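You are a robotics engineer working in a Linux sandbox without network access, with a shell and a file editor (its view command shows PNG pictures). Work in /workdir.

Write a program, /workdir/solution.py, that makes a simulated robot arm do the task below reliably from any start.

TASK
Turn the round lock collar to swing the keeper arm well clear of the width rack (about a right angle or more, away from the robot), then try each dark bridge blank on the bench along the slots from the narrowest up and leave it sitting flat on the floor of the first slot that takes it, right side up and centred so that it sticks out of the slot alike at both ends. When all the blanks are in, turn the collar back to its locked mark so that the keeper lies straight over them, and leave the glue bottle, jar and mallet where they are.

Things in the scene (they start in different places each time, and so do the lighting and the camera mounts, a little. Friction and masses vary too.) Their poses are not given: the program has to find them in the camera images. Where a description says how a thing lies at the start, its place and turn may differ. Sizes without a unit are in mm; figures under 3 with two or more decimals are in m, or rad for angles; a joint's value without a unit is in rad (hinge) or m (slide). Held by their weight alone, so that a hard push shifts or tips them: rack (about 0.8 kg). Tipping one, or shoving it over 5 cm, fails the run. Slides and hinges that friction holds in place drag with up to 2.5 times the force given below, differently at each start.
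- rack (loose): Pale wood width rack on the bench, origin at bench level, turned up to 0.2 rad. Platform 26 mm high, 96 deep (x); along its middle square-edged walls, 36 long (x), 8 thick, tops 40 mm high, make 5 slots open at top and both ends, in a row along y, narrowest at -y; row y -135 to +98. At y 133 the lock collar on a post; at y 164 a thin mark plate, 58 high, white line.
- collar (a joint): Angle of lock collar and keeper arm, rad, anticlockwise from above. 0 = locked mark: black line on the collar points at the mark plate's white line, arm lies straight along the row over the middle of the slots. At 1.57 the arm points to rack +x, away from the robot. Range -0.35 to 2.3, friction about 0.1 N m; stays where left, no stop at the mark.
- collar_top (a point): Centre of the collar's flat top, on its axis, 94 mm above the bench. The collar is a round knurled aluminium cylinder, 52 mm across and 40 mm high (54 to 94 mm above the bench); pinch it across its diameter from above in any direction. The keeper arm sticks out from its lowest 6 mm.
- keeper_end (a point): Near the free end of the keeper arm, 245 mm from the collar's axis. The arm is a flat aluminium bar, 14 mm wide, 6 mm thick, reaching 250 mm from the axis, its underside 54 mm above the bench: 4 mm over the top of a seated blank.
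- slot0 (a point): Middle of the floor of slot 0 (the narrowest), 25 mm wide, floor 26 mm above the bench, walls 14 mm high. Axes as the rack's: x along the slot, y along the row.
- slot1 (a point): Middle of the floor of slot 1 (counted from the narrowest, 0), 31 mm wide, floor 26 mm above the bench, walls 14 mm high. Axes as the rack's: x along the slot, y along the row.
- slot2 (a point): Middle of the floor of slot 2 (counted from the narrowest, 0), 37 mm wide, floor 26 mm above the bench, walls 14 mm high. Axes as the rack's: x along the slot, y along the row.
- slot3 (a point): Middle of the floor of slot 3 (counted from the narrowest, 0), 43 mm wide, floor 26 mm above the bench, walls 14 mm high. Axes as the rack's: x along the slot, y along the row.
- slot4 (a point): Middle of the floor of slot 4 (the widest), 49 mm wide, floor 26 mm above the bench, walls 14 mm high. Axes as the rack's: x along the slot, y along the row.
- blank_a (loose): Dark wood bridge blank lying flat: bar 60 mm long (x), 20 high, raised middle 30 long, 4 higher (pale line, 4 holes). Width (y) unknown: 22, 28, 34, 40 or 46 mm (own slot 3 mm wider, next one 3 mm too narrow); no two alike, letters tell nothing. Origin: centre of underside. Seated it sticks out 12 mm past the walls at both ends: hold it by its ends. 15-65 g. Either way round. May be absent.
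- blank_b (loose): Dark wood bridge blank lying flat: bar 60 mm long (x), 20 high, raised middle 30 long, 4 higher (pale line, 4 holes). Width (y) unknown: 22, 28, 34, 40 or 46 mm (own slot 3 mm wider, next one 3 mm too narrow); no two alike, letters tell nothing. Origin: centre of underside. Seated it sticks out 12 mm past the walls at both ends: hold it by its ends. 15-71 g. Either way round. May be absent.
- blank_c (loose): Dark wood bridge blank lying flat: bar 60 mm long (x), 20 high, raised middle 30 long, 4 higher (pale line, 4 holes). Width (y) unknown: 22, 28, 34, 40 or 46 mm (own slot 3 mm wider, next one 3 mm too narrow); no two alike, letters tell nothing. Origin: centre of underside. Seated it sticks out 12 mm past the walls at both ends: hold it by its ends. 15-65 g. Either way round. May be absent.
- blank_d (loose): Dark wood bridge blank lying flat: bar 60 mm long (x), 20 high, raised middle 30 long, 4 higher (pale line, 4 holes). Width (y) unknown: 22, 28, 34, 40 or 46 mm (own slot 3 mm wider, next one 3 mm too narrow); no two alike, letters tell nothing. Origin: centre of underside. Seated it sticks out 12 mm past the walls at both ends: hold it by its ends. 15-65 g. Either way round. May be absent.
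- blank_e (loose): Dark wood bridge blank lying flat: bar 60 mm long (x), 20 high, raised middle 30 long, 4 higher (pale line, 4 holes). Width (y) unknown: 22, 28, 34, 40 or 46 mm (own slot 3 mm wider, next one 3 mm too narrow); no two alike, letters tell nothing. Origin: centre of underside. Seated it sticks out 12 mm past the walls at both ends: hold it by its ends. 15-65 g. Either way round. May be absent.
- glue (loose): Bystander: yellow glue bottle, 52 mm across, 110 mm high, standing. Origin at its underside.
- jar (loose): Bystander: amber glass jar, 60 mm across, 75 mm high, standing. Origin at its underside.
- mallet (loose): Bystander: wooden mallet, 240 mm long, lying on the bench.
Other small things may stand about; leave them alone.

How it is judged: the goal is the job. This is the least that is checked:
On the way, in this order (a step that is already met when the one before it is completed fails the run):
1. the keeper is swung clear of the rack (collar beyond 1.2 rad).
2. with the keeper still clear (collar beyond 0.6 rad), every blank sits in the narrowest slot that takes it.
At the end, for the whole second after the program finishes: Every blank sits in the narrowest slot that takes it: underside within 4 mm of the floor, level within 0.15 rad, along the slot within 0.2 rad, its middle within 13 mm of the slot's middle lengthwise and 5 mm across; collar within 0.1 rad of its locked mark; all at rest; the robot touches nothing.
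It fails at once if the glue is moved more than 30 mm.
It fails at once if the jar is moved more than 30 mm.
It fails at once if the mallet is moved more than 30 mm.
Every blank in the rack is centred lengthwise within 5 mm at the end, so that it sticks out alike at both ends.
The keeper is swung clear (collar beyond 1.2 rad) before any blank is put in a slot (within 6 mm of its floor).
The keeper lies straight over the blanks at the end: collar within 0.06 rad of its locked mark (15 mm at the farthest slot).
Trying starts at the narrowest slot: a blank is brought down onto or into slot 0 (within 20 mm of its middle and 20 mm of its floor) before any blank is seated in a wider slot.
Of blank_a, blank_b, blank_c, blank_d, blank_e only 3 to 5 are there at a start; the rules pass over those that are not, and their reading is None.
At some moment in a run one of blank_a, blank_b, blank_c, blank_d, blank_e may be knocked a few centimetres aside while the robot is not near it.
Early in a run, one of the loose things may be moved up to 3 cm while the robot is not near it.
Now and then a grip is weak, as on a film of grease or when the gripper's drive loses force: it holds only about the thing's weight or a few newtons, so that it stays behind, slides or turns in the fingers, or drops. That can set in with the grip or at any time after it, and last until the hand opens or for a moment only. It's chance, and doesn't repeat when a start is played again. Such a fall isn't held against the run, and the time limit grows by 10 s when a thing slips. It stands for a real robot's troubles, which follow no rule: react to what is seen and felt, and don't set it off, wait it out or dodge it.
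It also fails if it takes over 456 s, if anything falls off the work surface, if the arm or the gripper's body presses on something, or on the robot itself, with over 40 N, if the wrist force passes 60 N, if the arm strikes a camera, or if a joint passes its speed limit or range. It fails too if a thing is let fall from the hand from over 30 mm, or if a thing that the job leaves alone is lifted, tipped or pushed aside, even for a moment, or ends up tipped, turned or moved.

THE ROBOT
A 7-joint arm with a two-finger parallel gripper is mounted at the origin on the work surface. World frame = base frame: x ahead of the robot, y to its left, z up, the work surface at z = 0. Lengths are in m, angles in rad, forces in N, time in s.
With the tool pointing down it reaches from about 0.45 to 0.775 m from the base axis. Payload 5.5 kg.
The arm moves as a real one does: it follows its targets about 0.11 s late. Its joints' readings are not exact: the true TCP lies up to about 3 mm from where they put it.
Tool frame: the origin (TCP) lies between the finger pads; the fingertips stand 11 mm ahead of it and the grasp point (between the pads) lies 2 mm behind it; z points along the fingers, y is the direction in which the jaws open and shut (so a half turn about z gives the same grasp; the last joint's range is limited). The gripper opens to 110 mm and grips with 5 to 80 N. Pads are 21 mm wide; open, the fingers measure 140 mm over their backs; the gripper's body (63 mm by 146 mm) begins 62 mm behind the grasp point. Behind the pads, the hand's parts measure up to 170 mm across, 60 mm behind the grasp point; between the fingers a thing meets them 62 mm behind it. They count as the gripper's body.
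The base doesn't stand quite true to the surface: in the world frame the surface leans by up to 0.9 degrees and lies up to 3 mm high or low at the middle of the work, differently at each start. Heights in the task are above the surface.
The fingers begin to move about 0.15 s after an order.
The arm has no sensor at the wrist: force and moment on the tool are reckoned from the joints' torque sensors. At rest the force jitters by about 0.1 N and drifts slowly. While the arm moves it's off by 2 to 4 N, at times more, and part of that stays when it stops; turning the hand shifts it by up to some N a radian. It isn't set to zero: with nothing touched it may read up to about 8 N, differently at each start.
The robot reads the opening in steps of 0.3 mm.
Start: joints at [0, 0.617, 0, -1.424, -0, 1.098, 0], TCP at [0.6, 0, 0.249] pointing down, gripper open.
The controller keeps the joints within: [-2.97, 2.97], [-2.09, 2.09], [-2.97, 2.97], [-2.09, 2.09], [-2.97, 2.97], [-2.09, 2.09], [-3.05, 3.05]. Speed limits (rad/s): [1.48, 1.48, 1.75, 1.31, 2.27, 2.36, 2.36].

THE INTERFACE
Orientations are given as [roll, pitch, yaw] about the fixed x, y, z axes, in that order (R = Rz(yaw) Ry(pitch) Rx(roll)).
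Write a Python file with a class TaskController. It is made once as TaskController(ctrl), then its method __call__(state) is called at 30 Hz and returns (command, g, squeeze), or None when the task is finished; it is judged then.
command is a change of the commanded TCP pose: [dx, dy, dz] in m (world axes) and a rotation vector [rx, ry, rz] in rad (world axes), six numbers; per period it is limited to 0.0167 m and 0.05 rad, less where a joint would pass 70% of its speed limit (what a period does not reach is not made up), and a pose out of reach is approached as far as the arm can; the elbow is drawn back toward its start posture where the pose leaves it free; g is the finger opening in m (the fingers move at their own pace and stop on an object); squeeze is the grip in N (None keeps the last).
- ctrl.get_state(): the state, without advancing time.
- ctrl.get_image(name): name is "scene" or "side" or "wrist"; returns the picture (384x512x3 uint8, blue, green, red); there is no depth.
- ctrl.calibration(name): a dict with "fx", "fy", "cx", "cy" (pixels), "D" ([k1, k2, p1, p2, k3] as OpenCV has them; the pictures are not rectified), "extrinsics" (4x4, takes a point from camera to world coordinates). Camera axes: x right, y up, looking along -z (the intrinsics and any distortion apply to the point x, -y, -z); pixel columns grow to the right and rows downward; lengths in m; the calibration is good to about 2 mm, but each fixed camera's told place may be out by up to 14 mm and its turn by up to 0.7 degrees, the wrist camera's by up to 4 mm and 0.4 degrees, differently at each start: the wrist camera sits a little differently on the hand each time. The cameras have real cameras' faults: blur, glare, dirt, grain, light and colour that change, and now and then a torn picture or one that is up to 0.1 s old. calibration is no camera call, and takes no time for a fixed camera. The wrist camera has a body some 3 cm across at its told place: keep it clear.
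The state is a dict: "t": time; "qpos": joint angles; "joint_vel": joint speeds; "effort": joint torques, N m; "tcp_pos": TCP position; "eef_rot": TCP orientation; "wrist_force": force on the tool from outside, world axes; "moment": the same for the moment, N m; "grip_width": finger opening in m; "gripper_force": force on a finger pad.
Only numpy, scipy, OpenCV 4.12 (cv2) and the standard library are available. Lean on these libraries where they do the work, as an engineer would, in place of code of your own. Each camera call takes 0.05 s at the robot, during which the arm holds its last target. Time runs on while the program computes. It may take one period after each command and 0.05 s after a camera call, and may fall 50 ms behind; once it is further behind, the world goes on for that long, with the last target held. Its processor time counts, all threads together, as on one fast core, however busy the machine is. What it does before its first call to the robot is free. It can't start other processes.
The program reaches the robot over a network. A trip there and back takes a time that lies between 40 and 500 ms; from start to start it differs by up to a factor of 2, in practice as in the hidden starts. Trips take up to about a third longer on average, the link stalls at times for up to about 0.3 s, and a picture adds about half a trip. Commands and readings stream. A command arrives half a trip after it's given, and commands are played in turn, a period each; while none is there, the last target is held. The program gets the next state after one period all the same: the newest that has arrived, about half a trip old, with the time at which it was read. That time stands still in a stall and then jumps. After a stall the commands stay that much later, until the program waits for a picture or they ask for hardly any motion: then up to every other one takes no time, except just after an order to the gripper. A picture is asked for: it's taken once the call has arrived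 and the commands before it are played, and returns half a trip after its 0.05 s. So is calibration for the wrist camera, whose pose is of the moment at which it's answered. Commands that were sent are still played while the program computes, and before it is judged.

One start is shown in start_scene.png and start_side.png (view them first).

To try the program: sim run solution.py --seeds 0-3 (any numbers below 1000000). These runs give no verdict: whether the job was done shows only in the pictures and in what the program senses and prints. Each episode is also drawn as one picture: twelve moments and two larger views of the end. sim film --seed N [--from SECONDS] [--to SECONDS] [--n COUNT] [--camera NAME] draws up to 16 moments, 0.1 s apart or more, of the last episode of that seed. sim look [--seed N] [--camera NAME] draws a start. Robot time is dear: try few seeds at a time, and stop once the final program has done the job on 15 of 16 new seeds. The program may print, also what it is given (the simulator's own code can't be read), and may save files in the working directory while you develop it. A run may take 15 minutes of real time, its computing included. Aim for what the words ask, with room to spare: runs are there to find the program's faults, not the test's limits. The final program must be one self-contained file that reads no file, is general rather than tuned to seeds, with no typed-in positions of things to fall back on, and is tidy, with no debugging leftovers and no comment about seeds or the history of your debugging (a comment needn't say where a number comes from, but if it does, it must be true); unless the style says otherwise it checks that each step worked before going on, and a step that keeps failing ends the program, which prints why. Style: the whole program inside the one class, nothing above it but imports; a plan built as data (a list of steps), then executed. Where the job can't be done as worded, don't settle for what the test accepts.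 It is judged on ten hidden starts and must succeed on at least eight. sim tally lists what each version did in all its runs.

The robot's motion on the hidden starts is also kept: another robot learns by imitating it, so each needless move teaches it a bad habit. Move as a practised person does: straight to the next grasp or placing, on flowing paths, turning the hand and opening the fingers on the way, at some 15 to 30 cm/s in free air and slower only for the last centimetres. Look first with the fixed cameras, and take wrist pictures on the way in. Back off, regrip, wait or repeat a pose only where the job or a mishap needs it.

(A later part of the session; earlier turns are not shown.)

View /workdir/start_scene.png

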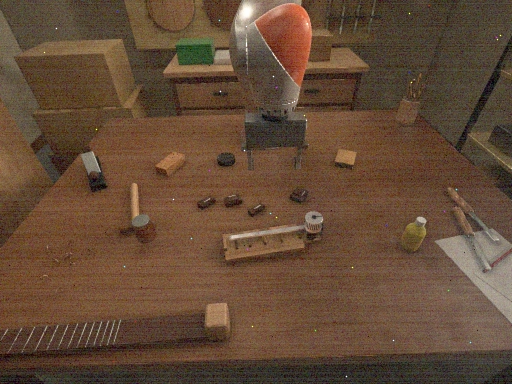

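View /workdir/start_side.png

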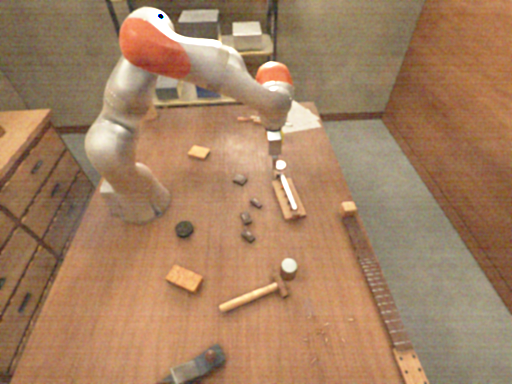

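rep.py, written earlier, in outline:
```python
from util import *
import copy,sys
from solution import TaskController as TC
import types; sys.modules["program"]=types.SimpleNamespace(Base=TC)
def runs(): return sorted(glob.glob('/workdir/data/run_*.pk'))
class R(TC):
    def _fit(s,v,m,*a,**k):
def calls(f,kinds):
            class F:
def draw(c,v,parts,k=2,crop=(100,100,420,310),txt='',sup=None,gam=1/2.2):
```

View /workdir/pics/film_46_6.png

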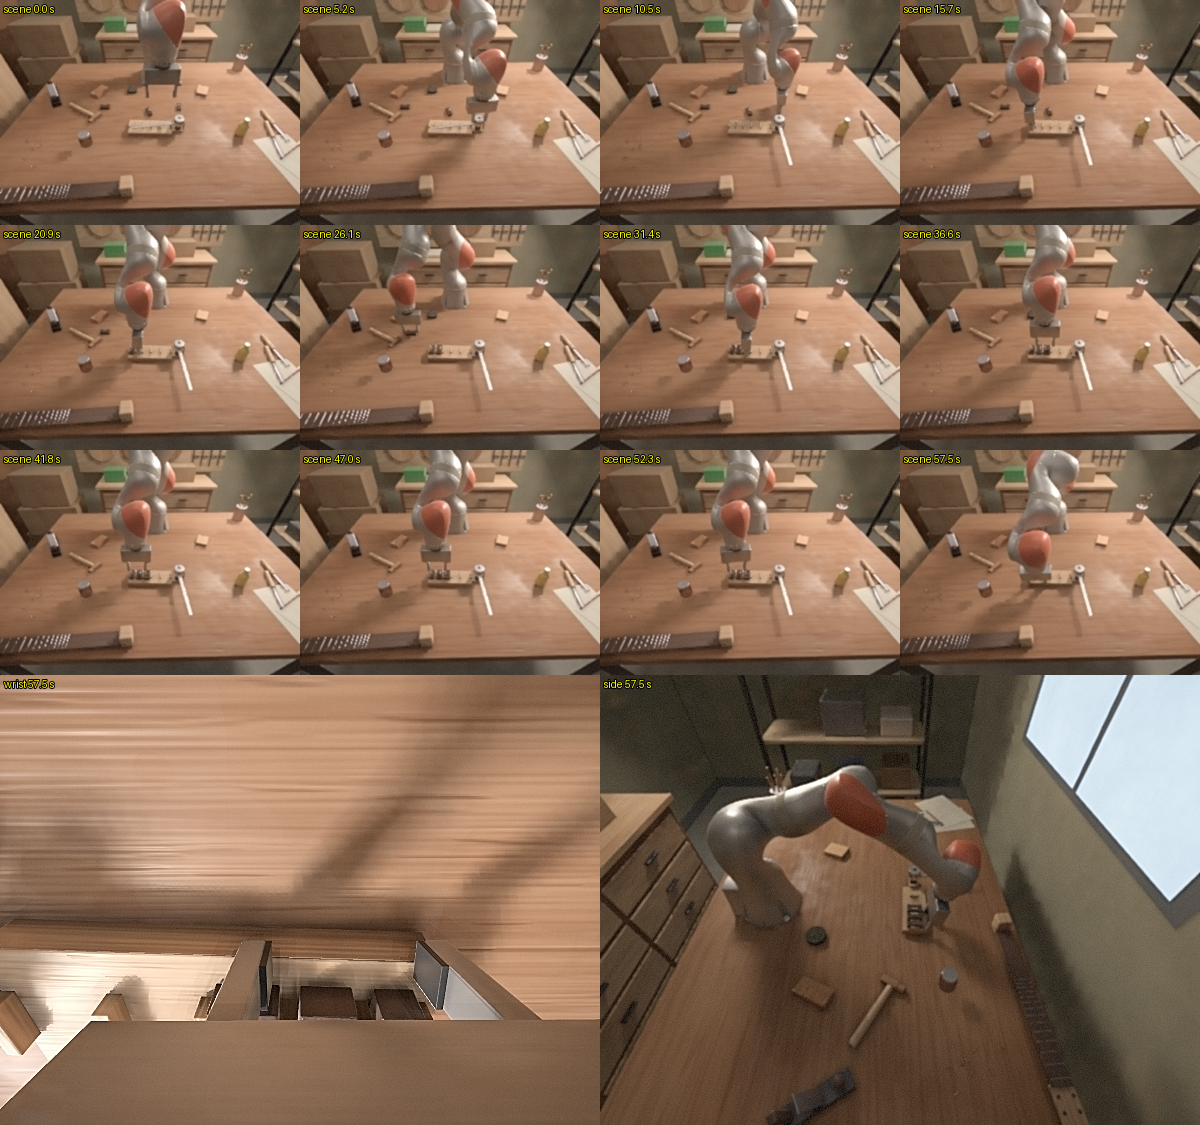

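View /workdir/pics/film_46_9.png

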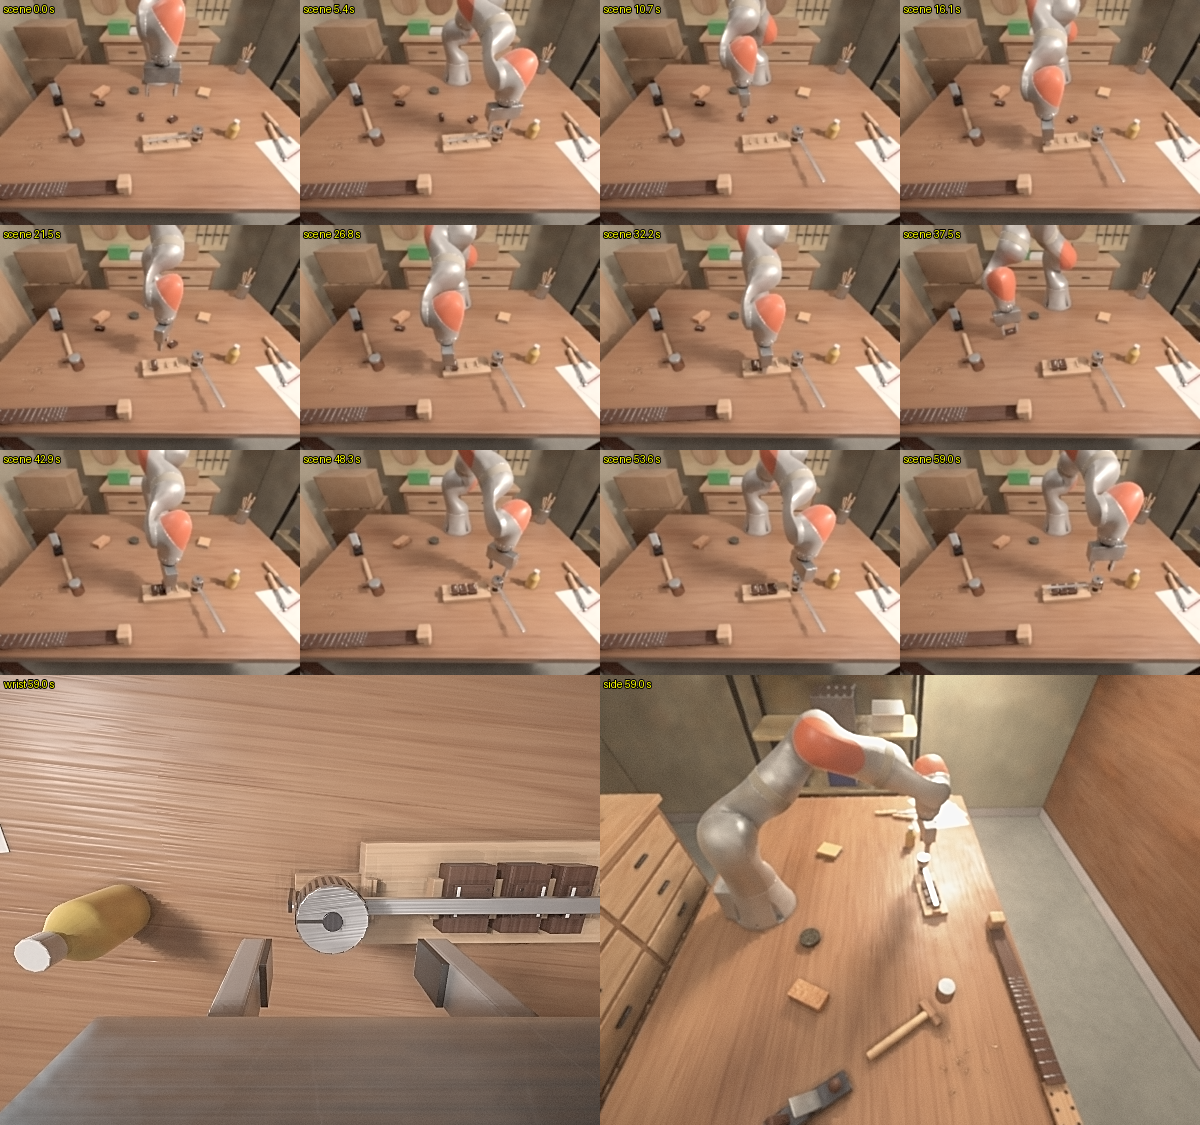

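```bash
cd /workdir && cat off.py; cat util.py
```

```text
from util import *
import time, solution
from solution import TaskController as TC
np.set_printoptions(precision=3,suppress=True,linewidth=200)
class Fake:
    def __init__(s,d): s.d=d
    def get_state(s): return s.d['state2']
    def get_image(s,n): return s.d[n][0]
    def calibration(s,n): return s.d[n][1]
def survey(d):
    c=TC(Fake(d)); list(c._survey()); return c
if __name__=='__main__':
  ims=[]
  for q,d in enumerate(starts()):
    t=time.time(); c=survey(d); print('seed',q,c.rack,round(time.time()-t,2))
    xs,ys=c._bench_grid(); im=(c._plan_view(c._picture('scene'),.02,xs,ys)**(1/1.8)*255).astype(np.uint8)
    px=lambda p:np.rint((p[...,:2]-[xs[0],ys[0]])[...,::-1]/.002).astype(np.int32)
    for p in px(c.bystanders): cv2.circle(im,p,1,(255,0,0))
    for b in c.blanks:
        g=c._grasp_pose(b); cl=c._clearance([g],.073,b)[0]
        print('    ',b.frame[:3,3],b.width,(b.scores is not None),b.doubtful,round(cl*1e3))
        cv2.polylines(im,[px(c._apply(b.frame,c._box((-30,30),(-b.width*500,b.width*500),[0])[[0,1,3,2]]))],1,(0,0,255) if b.doubtful else (0,255,0) if (b.scores is not None) else (0,255,255))
    ims.append(im)
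  cv2.imwrite('m.png',np.vstack([np.hstack(ims[i:i+4]) for i in range(0,16,4)]))
import numpy as np, cv2, pickle, glob
def starts(): return [pickle.load(open(f,'rb')) for f in sorted(glob.glob('/workdir/data/start_*.pk'))]
def proj(cal,P):
    T=cal['extrinsics']; q=(P-T[:3,3])@T[:3,:3]; x=q[...,0]/-q[...,2]; y=q[...,1]/q[...,2]
    r=x*x+y*y; k=1+cal['D'][0]*r+cal['D'][1]*r*r
    return np.stack([cal['fx']*x*k+cal['cx'],cal['fy']*y*k+cal['cy']],-1)
def ortho(img,cal,z,res=.002):
    X,Y=np.meshgrid(np.arange(.85,.3,-res),np.arange(.5,-.5,-res),indexing='ij')
    uv=proj(cal,np.stack([X,Y,0*X+z],-1)).astype(np.float32)
    return cv2.remap(img,uv,None,cv2.INTER_CUBIC)
```

```bash
cd /workdir && cat > t13.py <<'E'
from off import *
import sys,types; sys.modules["program"]=types.SimpleNamespace(Base=TC)
rows=[];ims=[]
def feats(c,fixed,b,tag):
    ax=np.arange(-.05,.0501,.002); F=c._frame(*b.frame[:2,3],0,np.arctan2(b.frame[1,0],b.frame[0,0])); o=[];p=[]
    X,Y=np.meshgrid(ax,ax,indexing='ij'); ins=(abs(X)<.024)&(abs(Y)<.009); out=(abs(X)>.04)|(abs(Y)>.036)
    for v in fixed:
        im=c._plan_view(v,.02,ax,ax,F); L=np.log(im+.004); d=np.median(L[ins],0)-np.median(L[out],0); o+=[-d[2]/1.8,d[0]-d[2]]; p.append(cv2.resize((im**(1/1.8)*255).astype(np.uint8),None,fx=2,fy=2))
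    xs,ys=c._bench_grid(); i,j=np.abs(xs-F[0,3]).argmin(),np.abs(ys-F[1,3]).argmin()
    lay=[np.clip(c._darkness(v,xs,ys),0,.7)[i-36:i+37,j-36:j+37] for v in fixed]
    lk=c._match_silhouette(fixed,lay,F[:2,3])[0]
    print(tag,b.frame[:2,3],b.doubtful,b.scores is not None,np.array(o),round(lk,2))
    im=np.hstack(p); cv2.putText(im,tag+('?' if b.doubtful else ''),(2,12),0,.4,(255,255,0)); ims.append(im)
for q,d in enumerate(starts()):
    c=survey(d); fx=[c._picture('scene'),c._picture('side')]
    for v in fx:
        f=c._search_rack(v,c.rack[:2],(.035,.035),[c.rack[3]]); v.camera[:2,3]+=c.rack[:2]-f[:2]
    for b in c.blanks: feats(c,fx,b,str(q))
ims+=[ims[0]*0]*(-len(ims)%7); cv2.imwrite('m.png',np.vstack([np.hstack(ims[i:i+7]) for i in range(0,len(ims),7)]))
E
python3 t13.py
```

View /workdir/m.png

```text
0 [0.432 0.062] False True [0.534 0.363 0.156 0.802] 0.91
0 [ 0.451 -0.085] False True [0.482 0.483 0.278 0.639] 0.9
0 [ 0.478 -0.366] False False [0.521 0.391 0.399 0.463] 0.9
0 [0.493 0.208] False True [0.539 0.535 0.302 0.5  ] 0.91
0 [ 0.561 -0.13 ] False True [0.692 0.378 0.301 0.571] 0.93
1 [0.46  0.108] False False [0.512 0.506 0.495 0.49 ] 0.89
1 [ 0.492 -0.003] False True [0.499 0.452 0.489 0.542] 0.92
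1 [ 0.522 -0.33 ] False True [0.308 0.391 0.548 0.475] 0.92
1 [0.509 0.377] False True [0.443 0.525 0.431 0.659] 0.91
1 [ 0.545 -0.16 ] False True [0.496 0.54  0.569 0.515] 0.93
2 [0.4   0.302] False False [0.417 0.124 0.293 0.208] 0.91
2 [0.459 0.092] False True [0.206 0.368 0.131 0.101] 0.91
2 [0.463 0.263] False True [-0.033  0.769  0.213  0.104] 0.58
2 [ 0.462 -0.346] False False [0.365 0.151 0.258 0.464] 0.84
2 [ 0.535 -0.253] False True [0.228 0.28  0.394 0.23 ] 0.88
3 [0.428 0.236] False True [0.471 0.364 0.303 0.494] 0.94
3 [ 0.448 -0.296] False False [0.439 0.353 0.212 0.53 ] 0.93
3 [ 0.446 -0.034] False True [0.467 0.371 0.283 0.517] 0.9
3 [0.498 0.168] False False [0.643 0.317 0.526 0.225] 0.91
3 [ 0.552 -0.11 ] False True [0.425 0.45  0.352 0.459] 0.91
4 [ 0.408 -0.14 ] False False [0.426 0.429 0.54  0.402] 0.91
4 [0.446 0.118] False False [0.523 0.325 0.246 0.43 ] 0.86
4 [ 0.466 -0.214] False False [0.435 0.471 0.347 0.469] 0.89
4 [0.504 0.02 ] False True [0.457 0.303 0.186 0.333] 0.88
4 [0.56  0.275] False True [0.49  0.437 0.301 0.116] 0.92
5 [ 0.358 -0.312] False False [0.639 0.415 0.657 0.208] 0.94
5 [0.422 0.318] False False [0.55  0.144 0.708 0.01 ] 0.92
5 [0.478 0.051] False True [0.42  0.287 0.411 0.138] 0.93
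5 [ 0.47  -0.126] False True [0.431 0.323 0.276 0.292] 0.88
5 [ 0.533 -0.062] False True [0.449 0.249 0.267 0.208] 0.86
5 [0.586 0.386] True False [ 0.445  0.085  0.264 -0.432] 0.87
6 [ 0.41  -0.336] False False [0.567 0.356 0.569 0.407] 0.91
6 [0.412 0.138] False False [0.55  0.49  0.716 0.256] 0.93
6 [ 0.447 -0.052] False True [0.508 0.417 0.505 0.459] 0.92
7 [0.408 0.228] False False [ 0.37   0.541  0.065 -0.294] 0.82
7 [ 0.416 -0.25 ] False False [0.408 0.376 0.152 0.094] 0.91
7 [0.506 0.172] False False [ 0.547  0.494  0.237 -0.196] 0.87
7 [ 0.527 -0.028] False True [0.361 0.317 0.101 0.164] 0.86
7 [0.704 0.284] True False [0.53  0.172 0.095 0.001] 0.75
8 [ 0.368 -0.376] False False [0.387 0.434 0.443 0.496] 0.9
8 [ 0.496 -0.105] False True [0.519 0.267 0.648 0.655] 0.93
8 [0.514 0.083] False True [0.5   0.318 0.435 0.466] 0.91
9 [ 0.414 -0.25 ] False False [0.416 0.202 0.303 0.339] 0.88
9 [ 0.425 -0.01 ] False True [0.375 0.226 0.177 0.081] 0.88
9 [ 0.462 -0.148] False False [0.417 0.164 0.258 0.169] 0.86
9 [0.488 0.096] False False [0.133 0.87  0.274 0.083] 0.79
10 [0.379 0.39 ] False True [0.536 0.426 0.239 0.443] 0.84
10 [ 0.51  -0.271] False True [0.542 0.45  0.457 0.479] 0.93
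10 [0.545 0.086] False True [0.524 0.532 0.439 0.258] 0.93
11 [0.418 0.184] False False [0.639 0.217 0.608 0.46 ] 0.92
11 [0.424 0.384] False True [0.537 0.355 0.195 0.493] 0.84
11 [ 0.424 -0.356] False False [0.478 0.423 0.385 0.492] 0.91
11 [ 0.43  -0.021] False True [0.245 0.585 0.308 0.589] 0.89
11 [ 0.43 -0.19] False False [0.247 0.677 0.47  0.419] 0.85
12 [0.44  0.068] False True [0.191 0.302 0.259 0.546] 0.85
12 [0.463 0.287] False True [0.465 0.422 0.474 0.422] 0.93
12 [0.47  0.132] False False [0.295 0.306 0.662 0.449] 0.86
12 [ 0.582 -0.223] False True [0.439 0.499 0.366 0.53 ] 0.9
13 [ 0.414 -0.278] False False [0.569 0.068 0.205 0.138] 0.92
13 [0.448 0.158] False False [0.246 0.359 0.542 0.286] 0.89
13 [ 0.492 -0.134] False True [0.331 0.264 0.321 0.32 ] 0.91
14 [0.352 0.226] False False [0.221 0.379 0.432 0.506] 0.9
14 [ 0.366 -0.342] False False [0.359 0.476 0.31  0.514] 0.91
14 [0.519 0.366] False True [0.32  0.469 0.177 0.413] 0.89
15 [0.42 0.39] False True [0.422 0.509 0.195 0.334] 0.93
15 [ 0.467 -0.156] False True [0.346 0.306 0.329 0.344] 0.9
15 [ 0.575 -0.295] False True [0.169 0.302 0.297 0.457] 0.94
```

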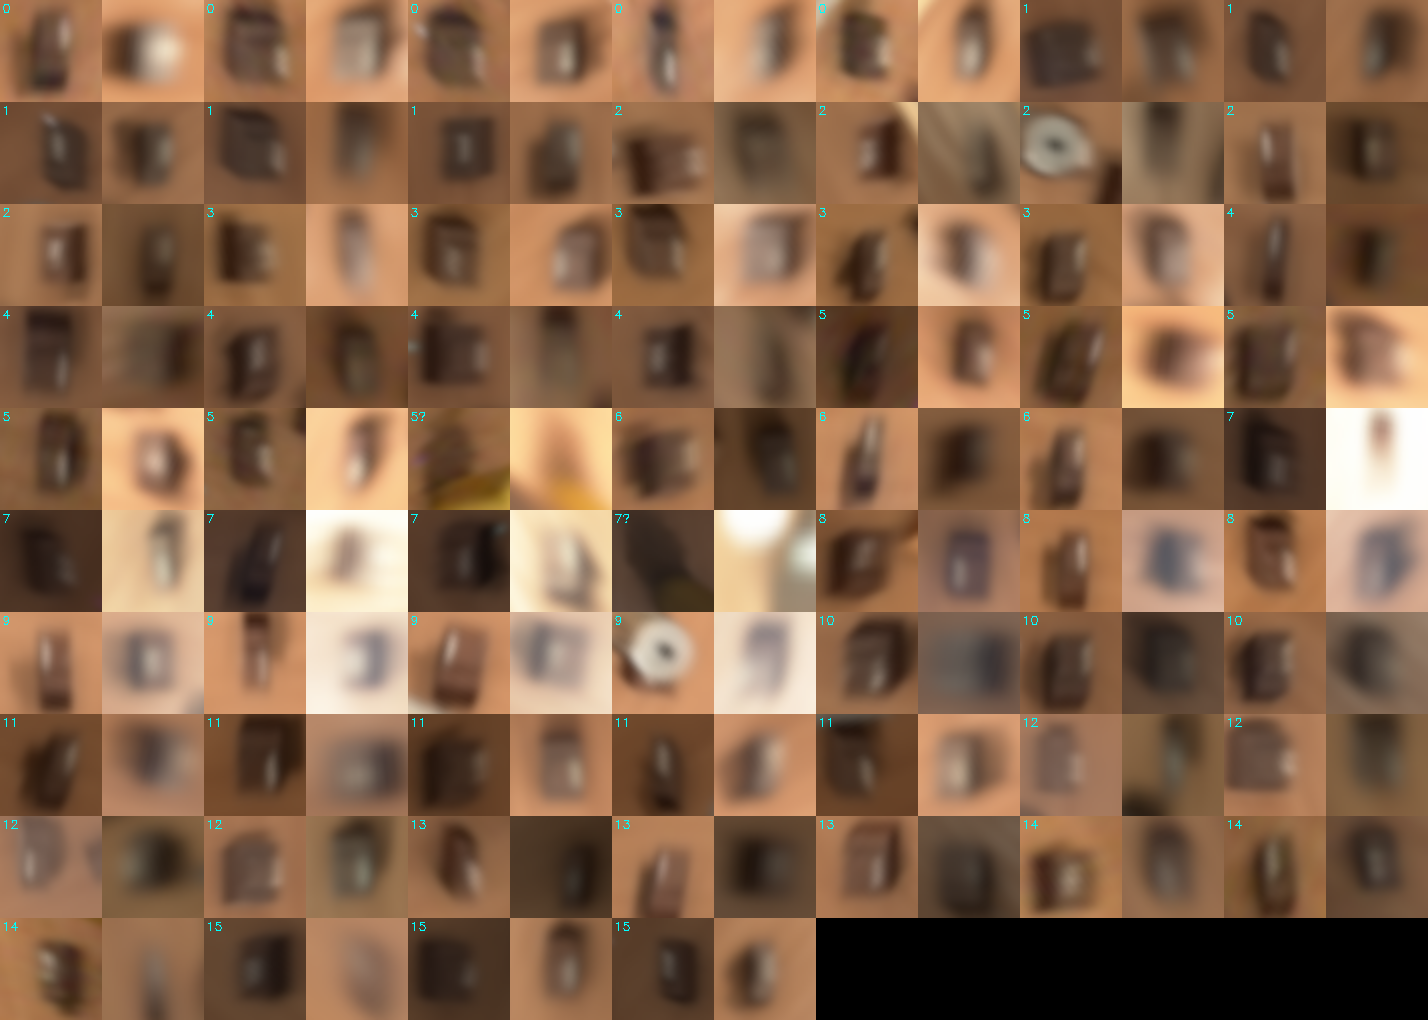

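```bash
cd /workdir && cat > t14.py <<'E'
from rep import *
out=[]
for f in runs()+sorted(glob.glob('r3/*.pk')):
    last=None
    for c,v,w,a,t in calls(f,('identify','rack','slot')):
        if t==last: continue
        last=t
        o=v.hand[:2,3]+.03*v.hand[:2,0]
        for lift in (0,.026):
          for l,con in c._pale_lines(v,c._frame(*o,c._bench_height(o)+lift),.17):
            s=c._width_scores(v,l)
            if s.max()<.6: continue
            xs=np.linspace(-.026,.026,53); ys=.0005*np.arange(-100,101)
            im=c._plan_view(v,.0186,xs,ys,l); wood=np.median(im[(abs(xs)>.0175)[:,None]&(abs(ys)<.005)],axis=0)
            _,sup=c._fit_line(v,lambda u:l@c._frame(*u[:2],0,u[2]),[.001,.001,.03],(2.5,2))
            ax=np.arange(-.04,.04,.001); p=(np.clip(c._plan_view(v,.0243,ax,ax,l),0,1)**(1/2.2)*255).astype(np.uint8)
            if sup>.4: out.append((con,s.max(),np.log(np.median(v.image[:260,:,2])/wood[2]),sup,p))
pickle.dump(out,open('ds4.pk','wb'))
out=[o for o in out if o[1]>(.6 if o[0]>.6 else 1.1)]; print(len(out))
out.sort(key=lambda o:min(o[0]-.4,o[2])); ims=[]
for o in out[:108]:
    p=cv2.resize(o[4],None,fx=1.5,fy=1.5); cv2.putText(p,'%.2f %.1f %.2f'%o[:3],(2,12),0,.4,(255,0,0)); ims.append(p)
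sheet(ims,12)
E
python3 t14.py
```

View /workdir/m.png

```text
480
```

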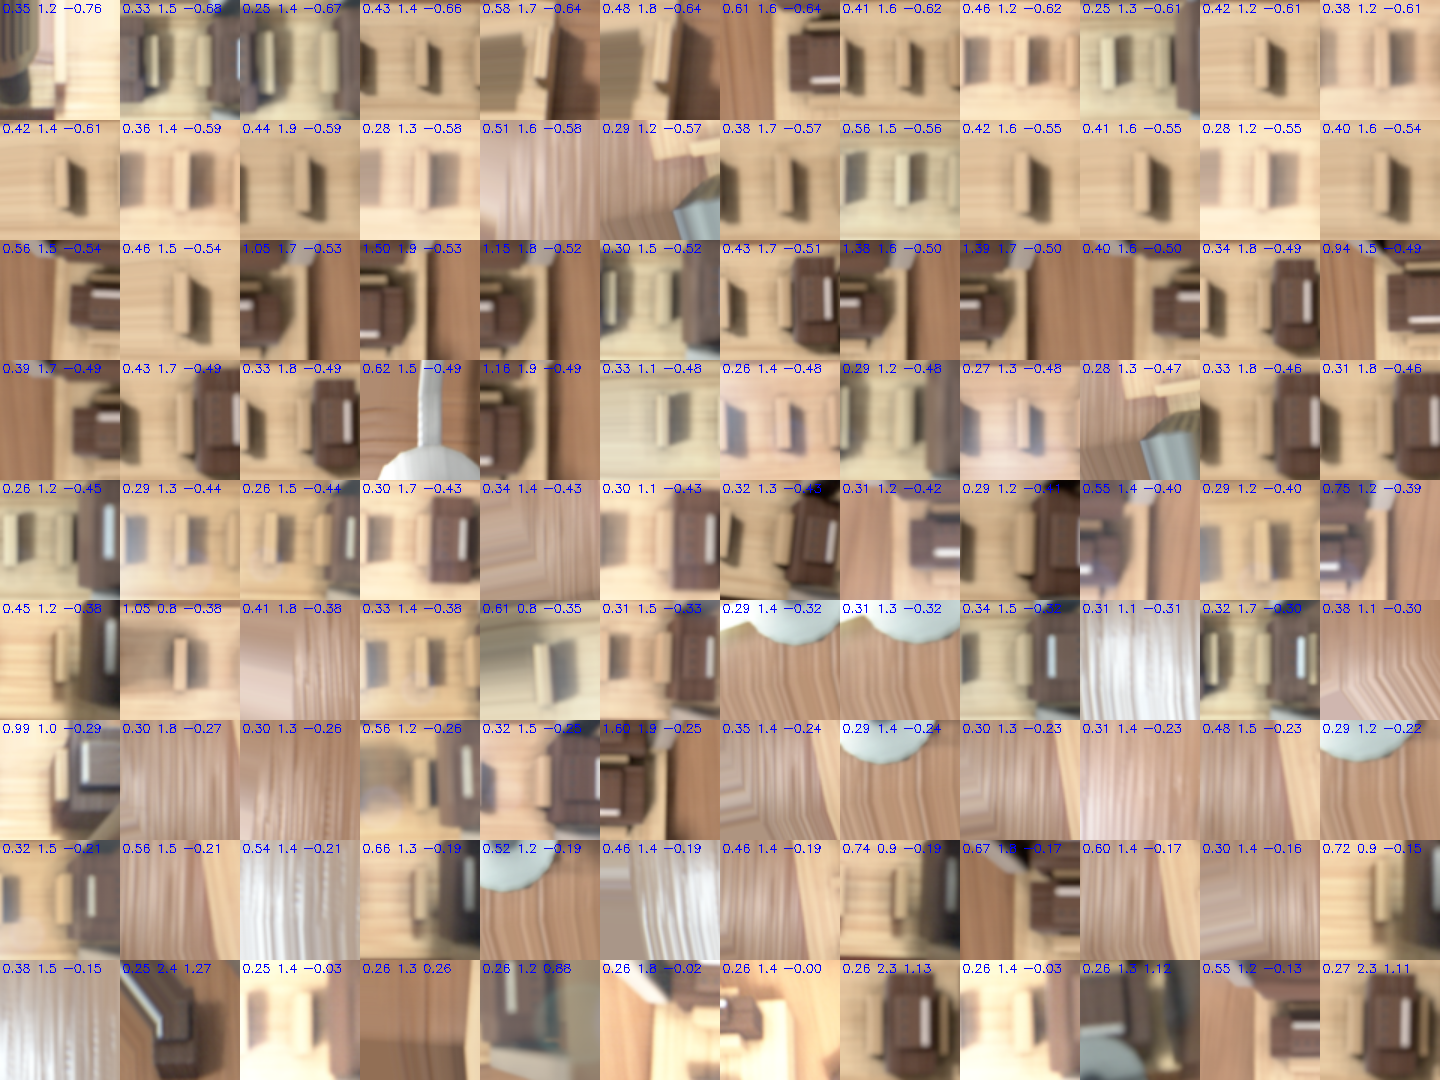

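```bash
cd /workdir && cat > t15.py <<'E'
from rep import *
out=pickle.load(open('ds4.pk','rb'))
out=[o for o in out if o[0]>.4 and o[2]>-.1]; print(len(out))
out.sort(key=lambda o:min(o[0]-.3,o[2])); ims=[]
for o in out[:96]:
    p=cv2.resize(o[4],None,fx=1.5,fy=1.5); cv2.putText(p,'%.2f %.1f %.2f'%o[:3],(2,12),0,.4,(255,0,0)); ims.append(p)
sheet(ims,12)
E
python3 t15.py
```

View /workdir/m.png

```text
350
```

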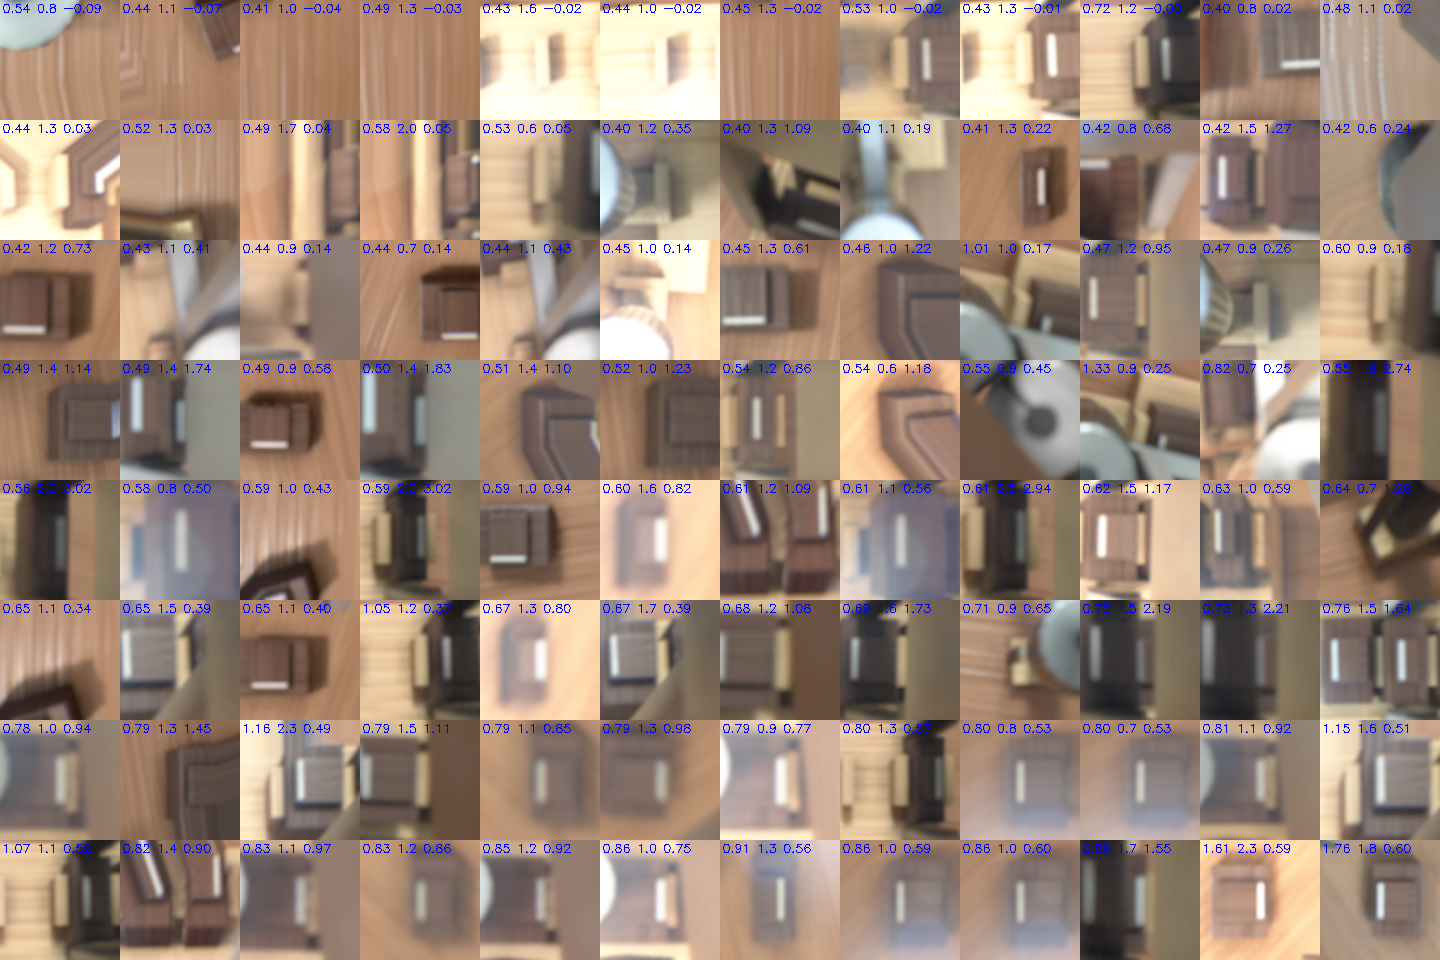

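```bash
cd /workdir && cat > t15.py <<'E'
from rep import *
out=pickle.load(open('ds4.pk','rb'))
def sur(p):
    b=np.log((p[...,0]/255.)**2.2+.01); c=40
    line=np.median(b[c-10:c+11,c-1:c+2]); 
    n=[np.median(b[c-26:c-18,c-2:c+3]),np.median(b[c+19:c+27,c-2:c+3]),np.median(b[c-10:c+11,c+5:c+7]),np.median(b[c-10:c+11,c-6:c-4])]
    return line-max(n)
out=[(sur(o[4]),*o) for o in out]; out=[o for o in out if o[0]>.2 and o[3]>.0]; print(len(out))
out.sort(key=lambda o:o[0]); ims=[]
for o in out[:108]:
    p=cv2.resize(o[5],None,fx=1.5,fy=1.5); cv2.putText(p,'%.2f %.2f'%o[:2],(2,12),0,.4,(255,0,0));cv2.putText(p,'%.1f %.2f'%o[2:4],(2,112),0,.4,(255,0,0)); ims.append(p)
sheet(ims,12)
E
python3 t15.py
```

View /workdir/m.png

```text
309
```

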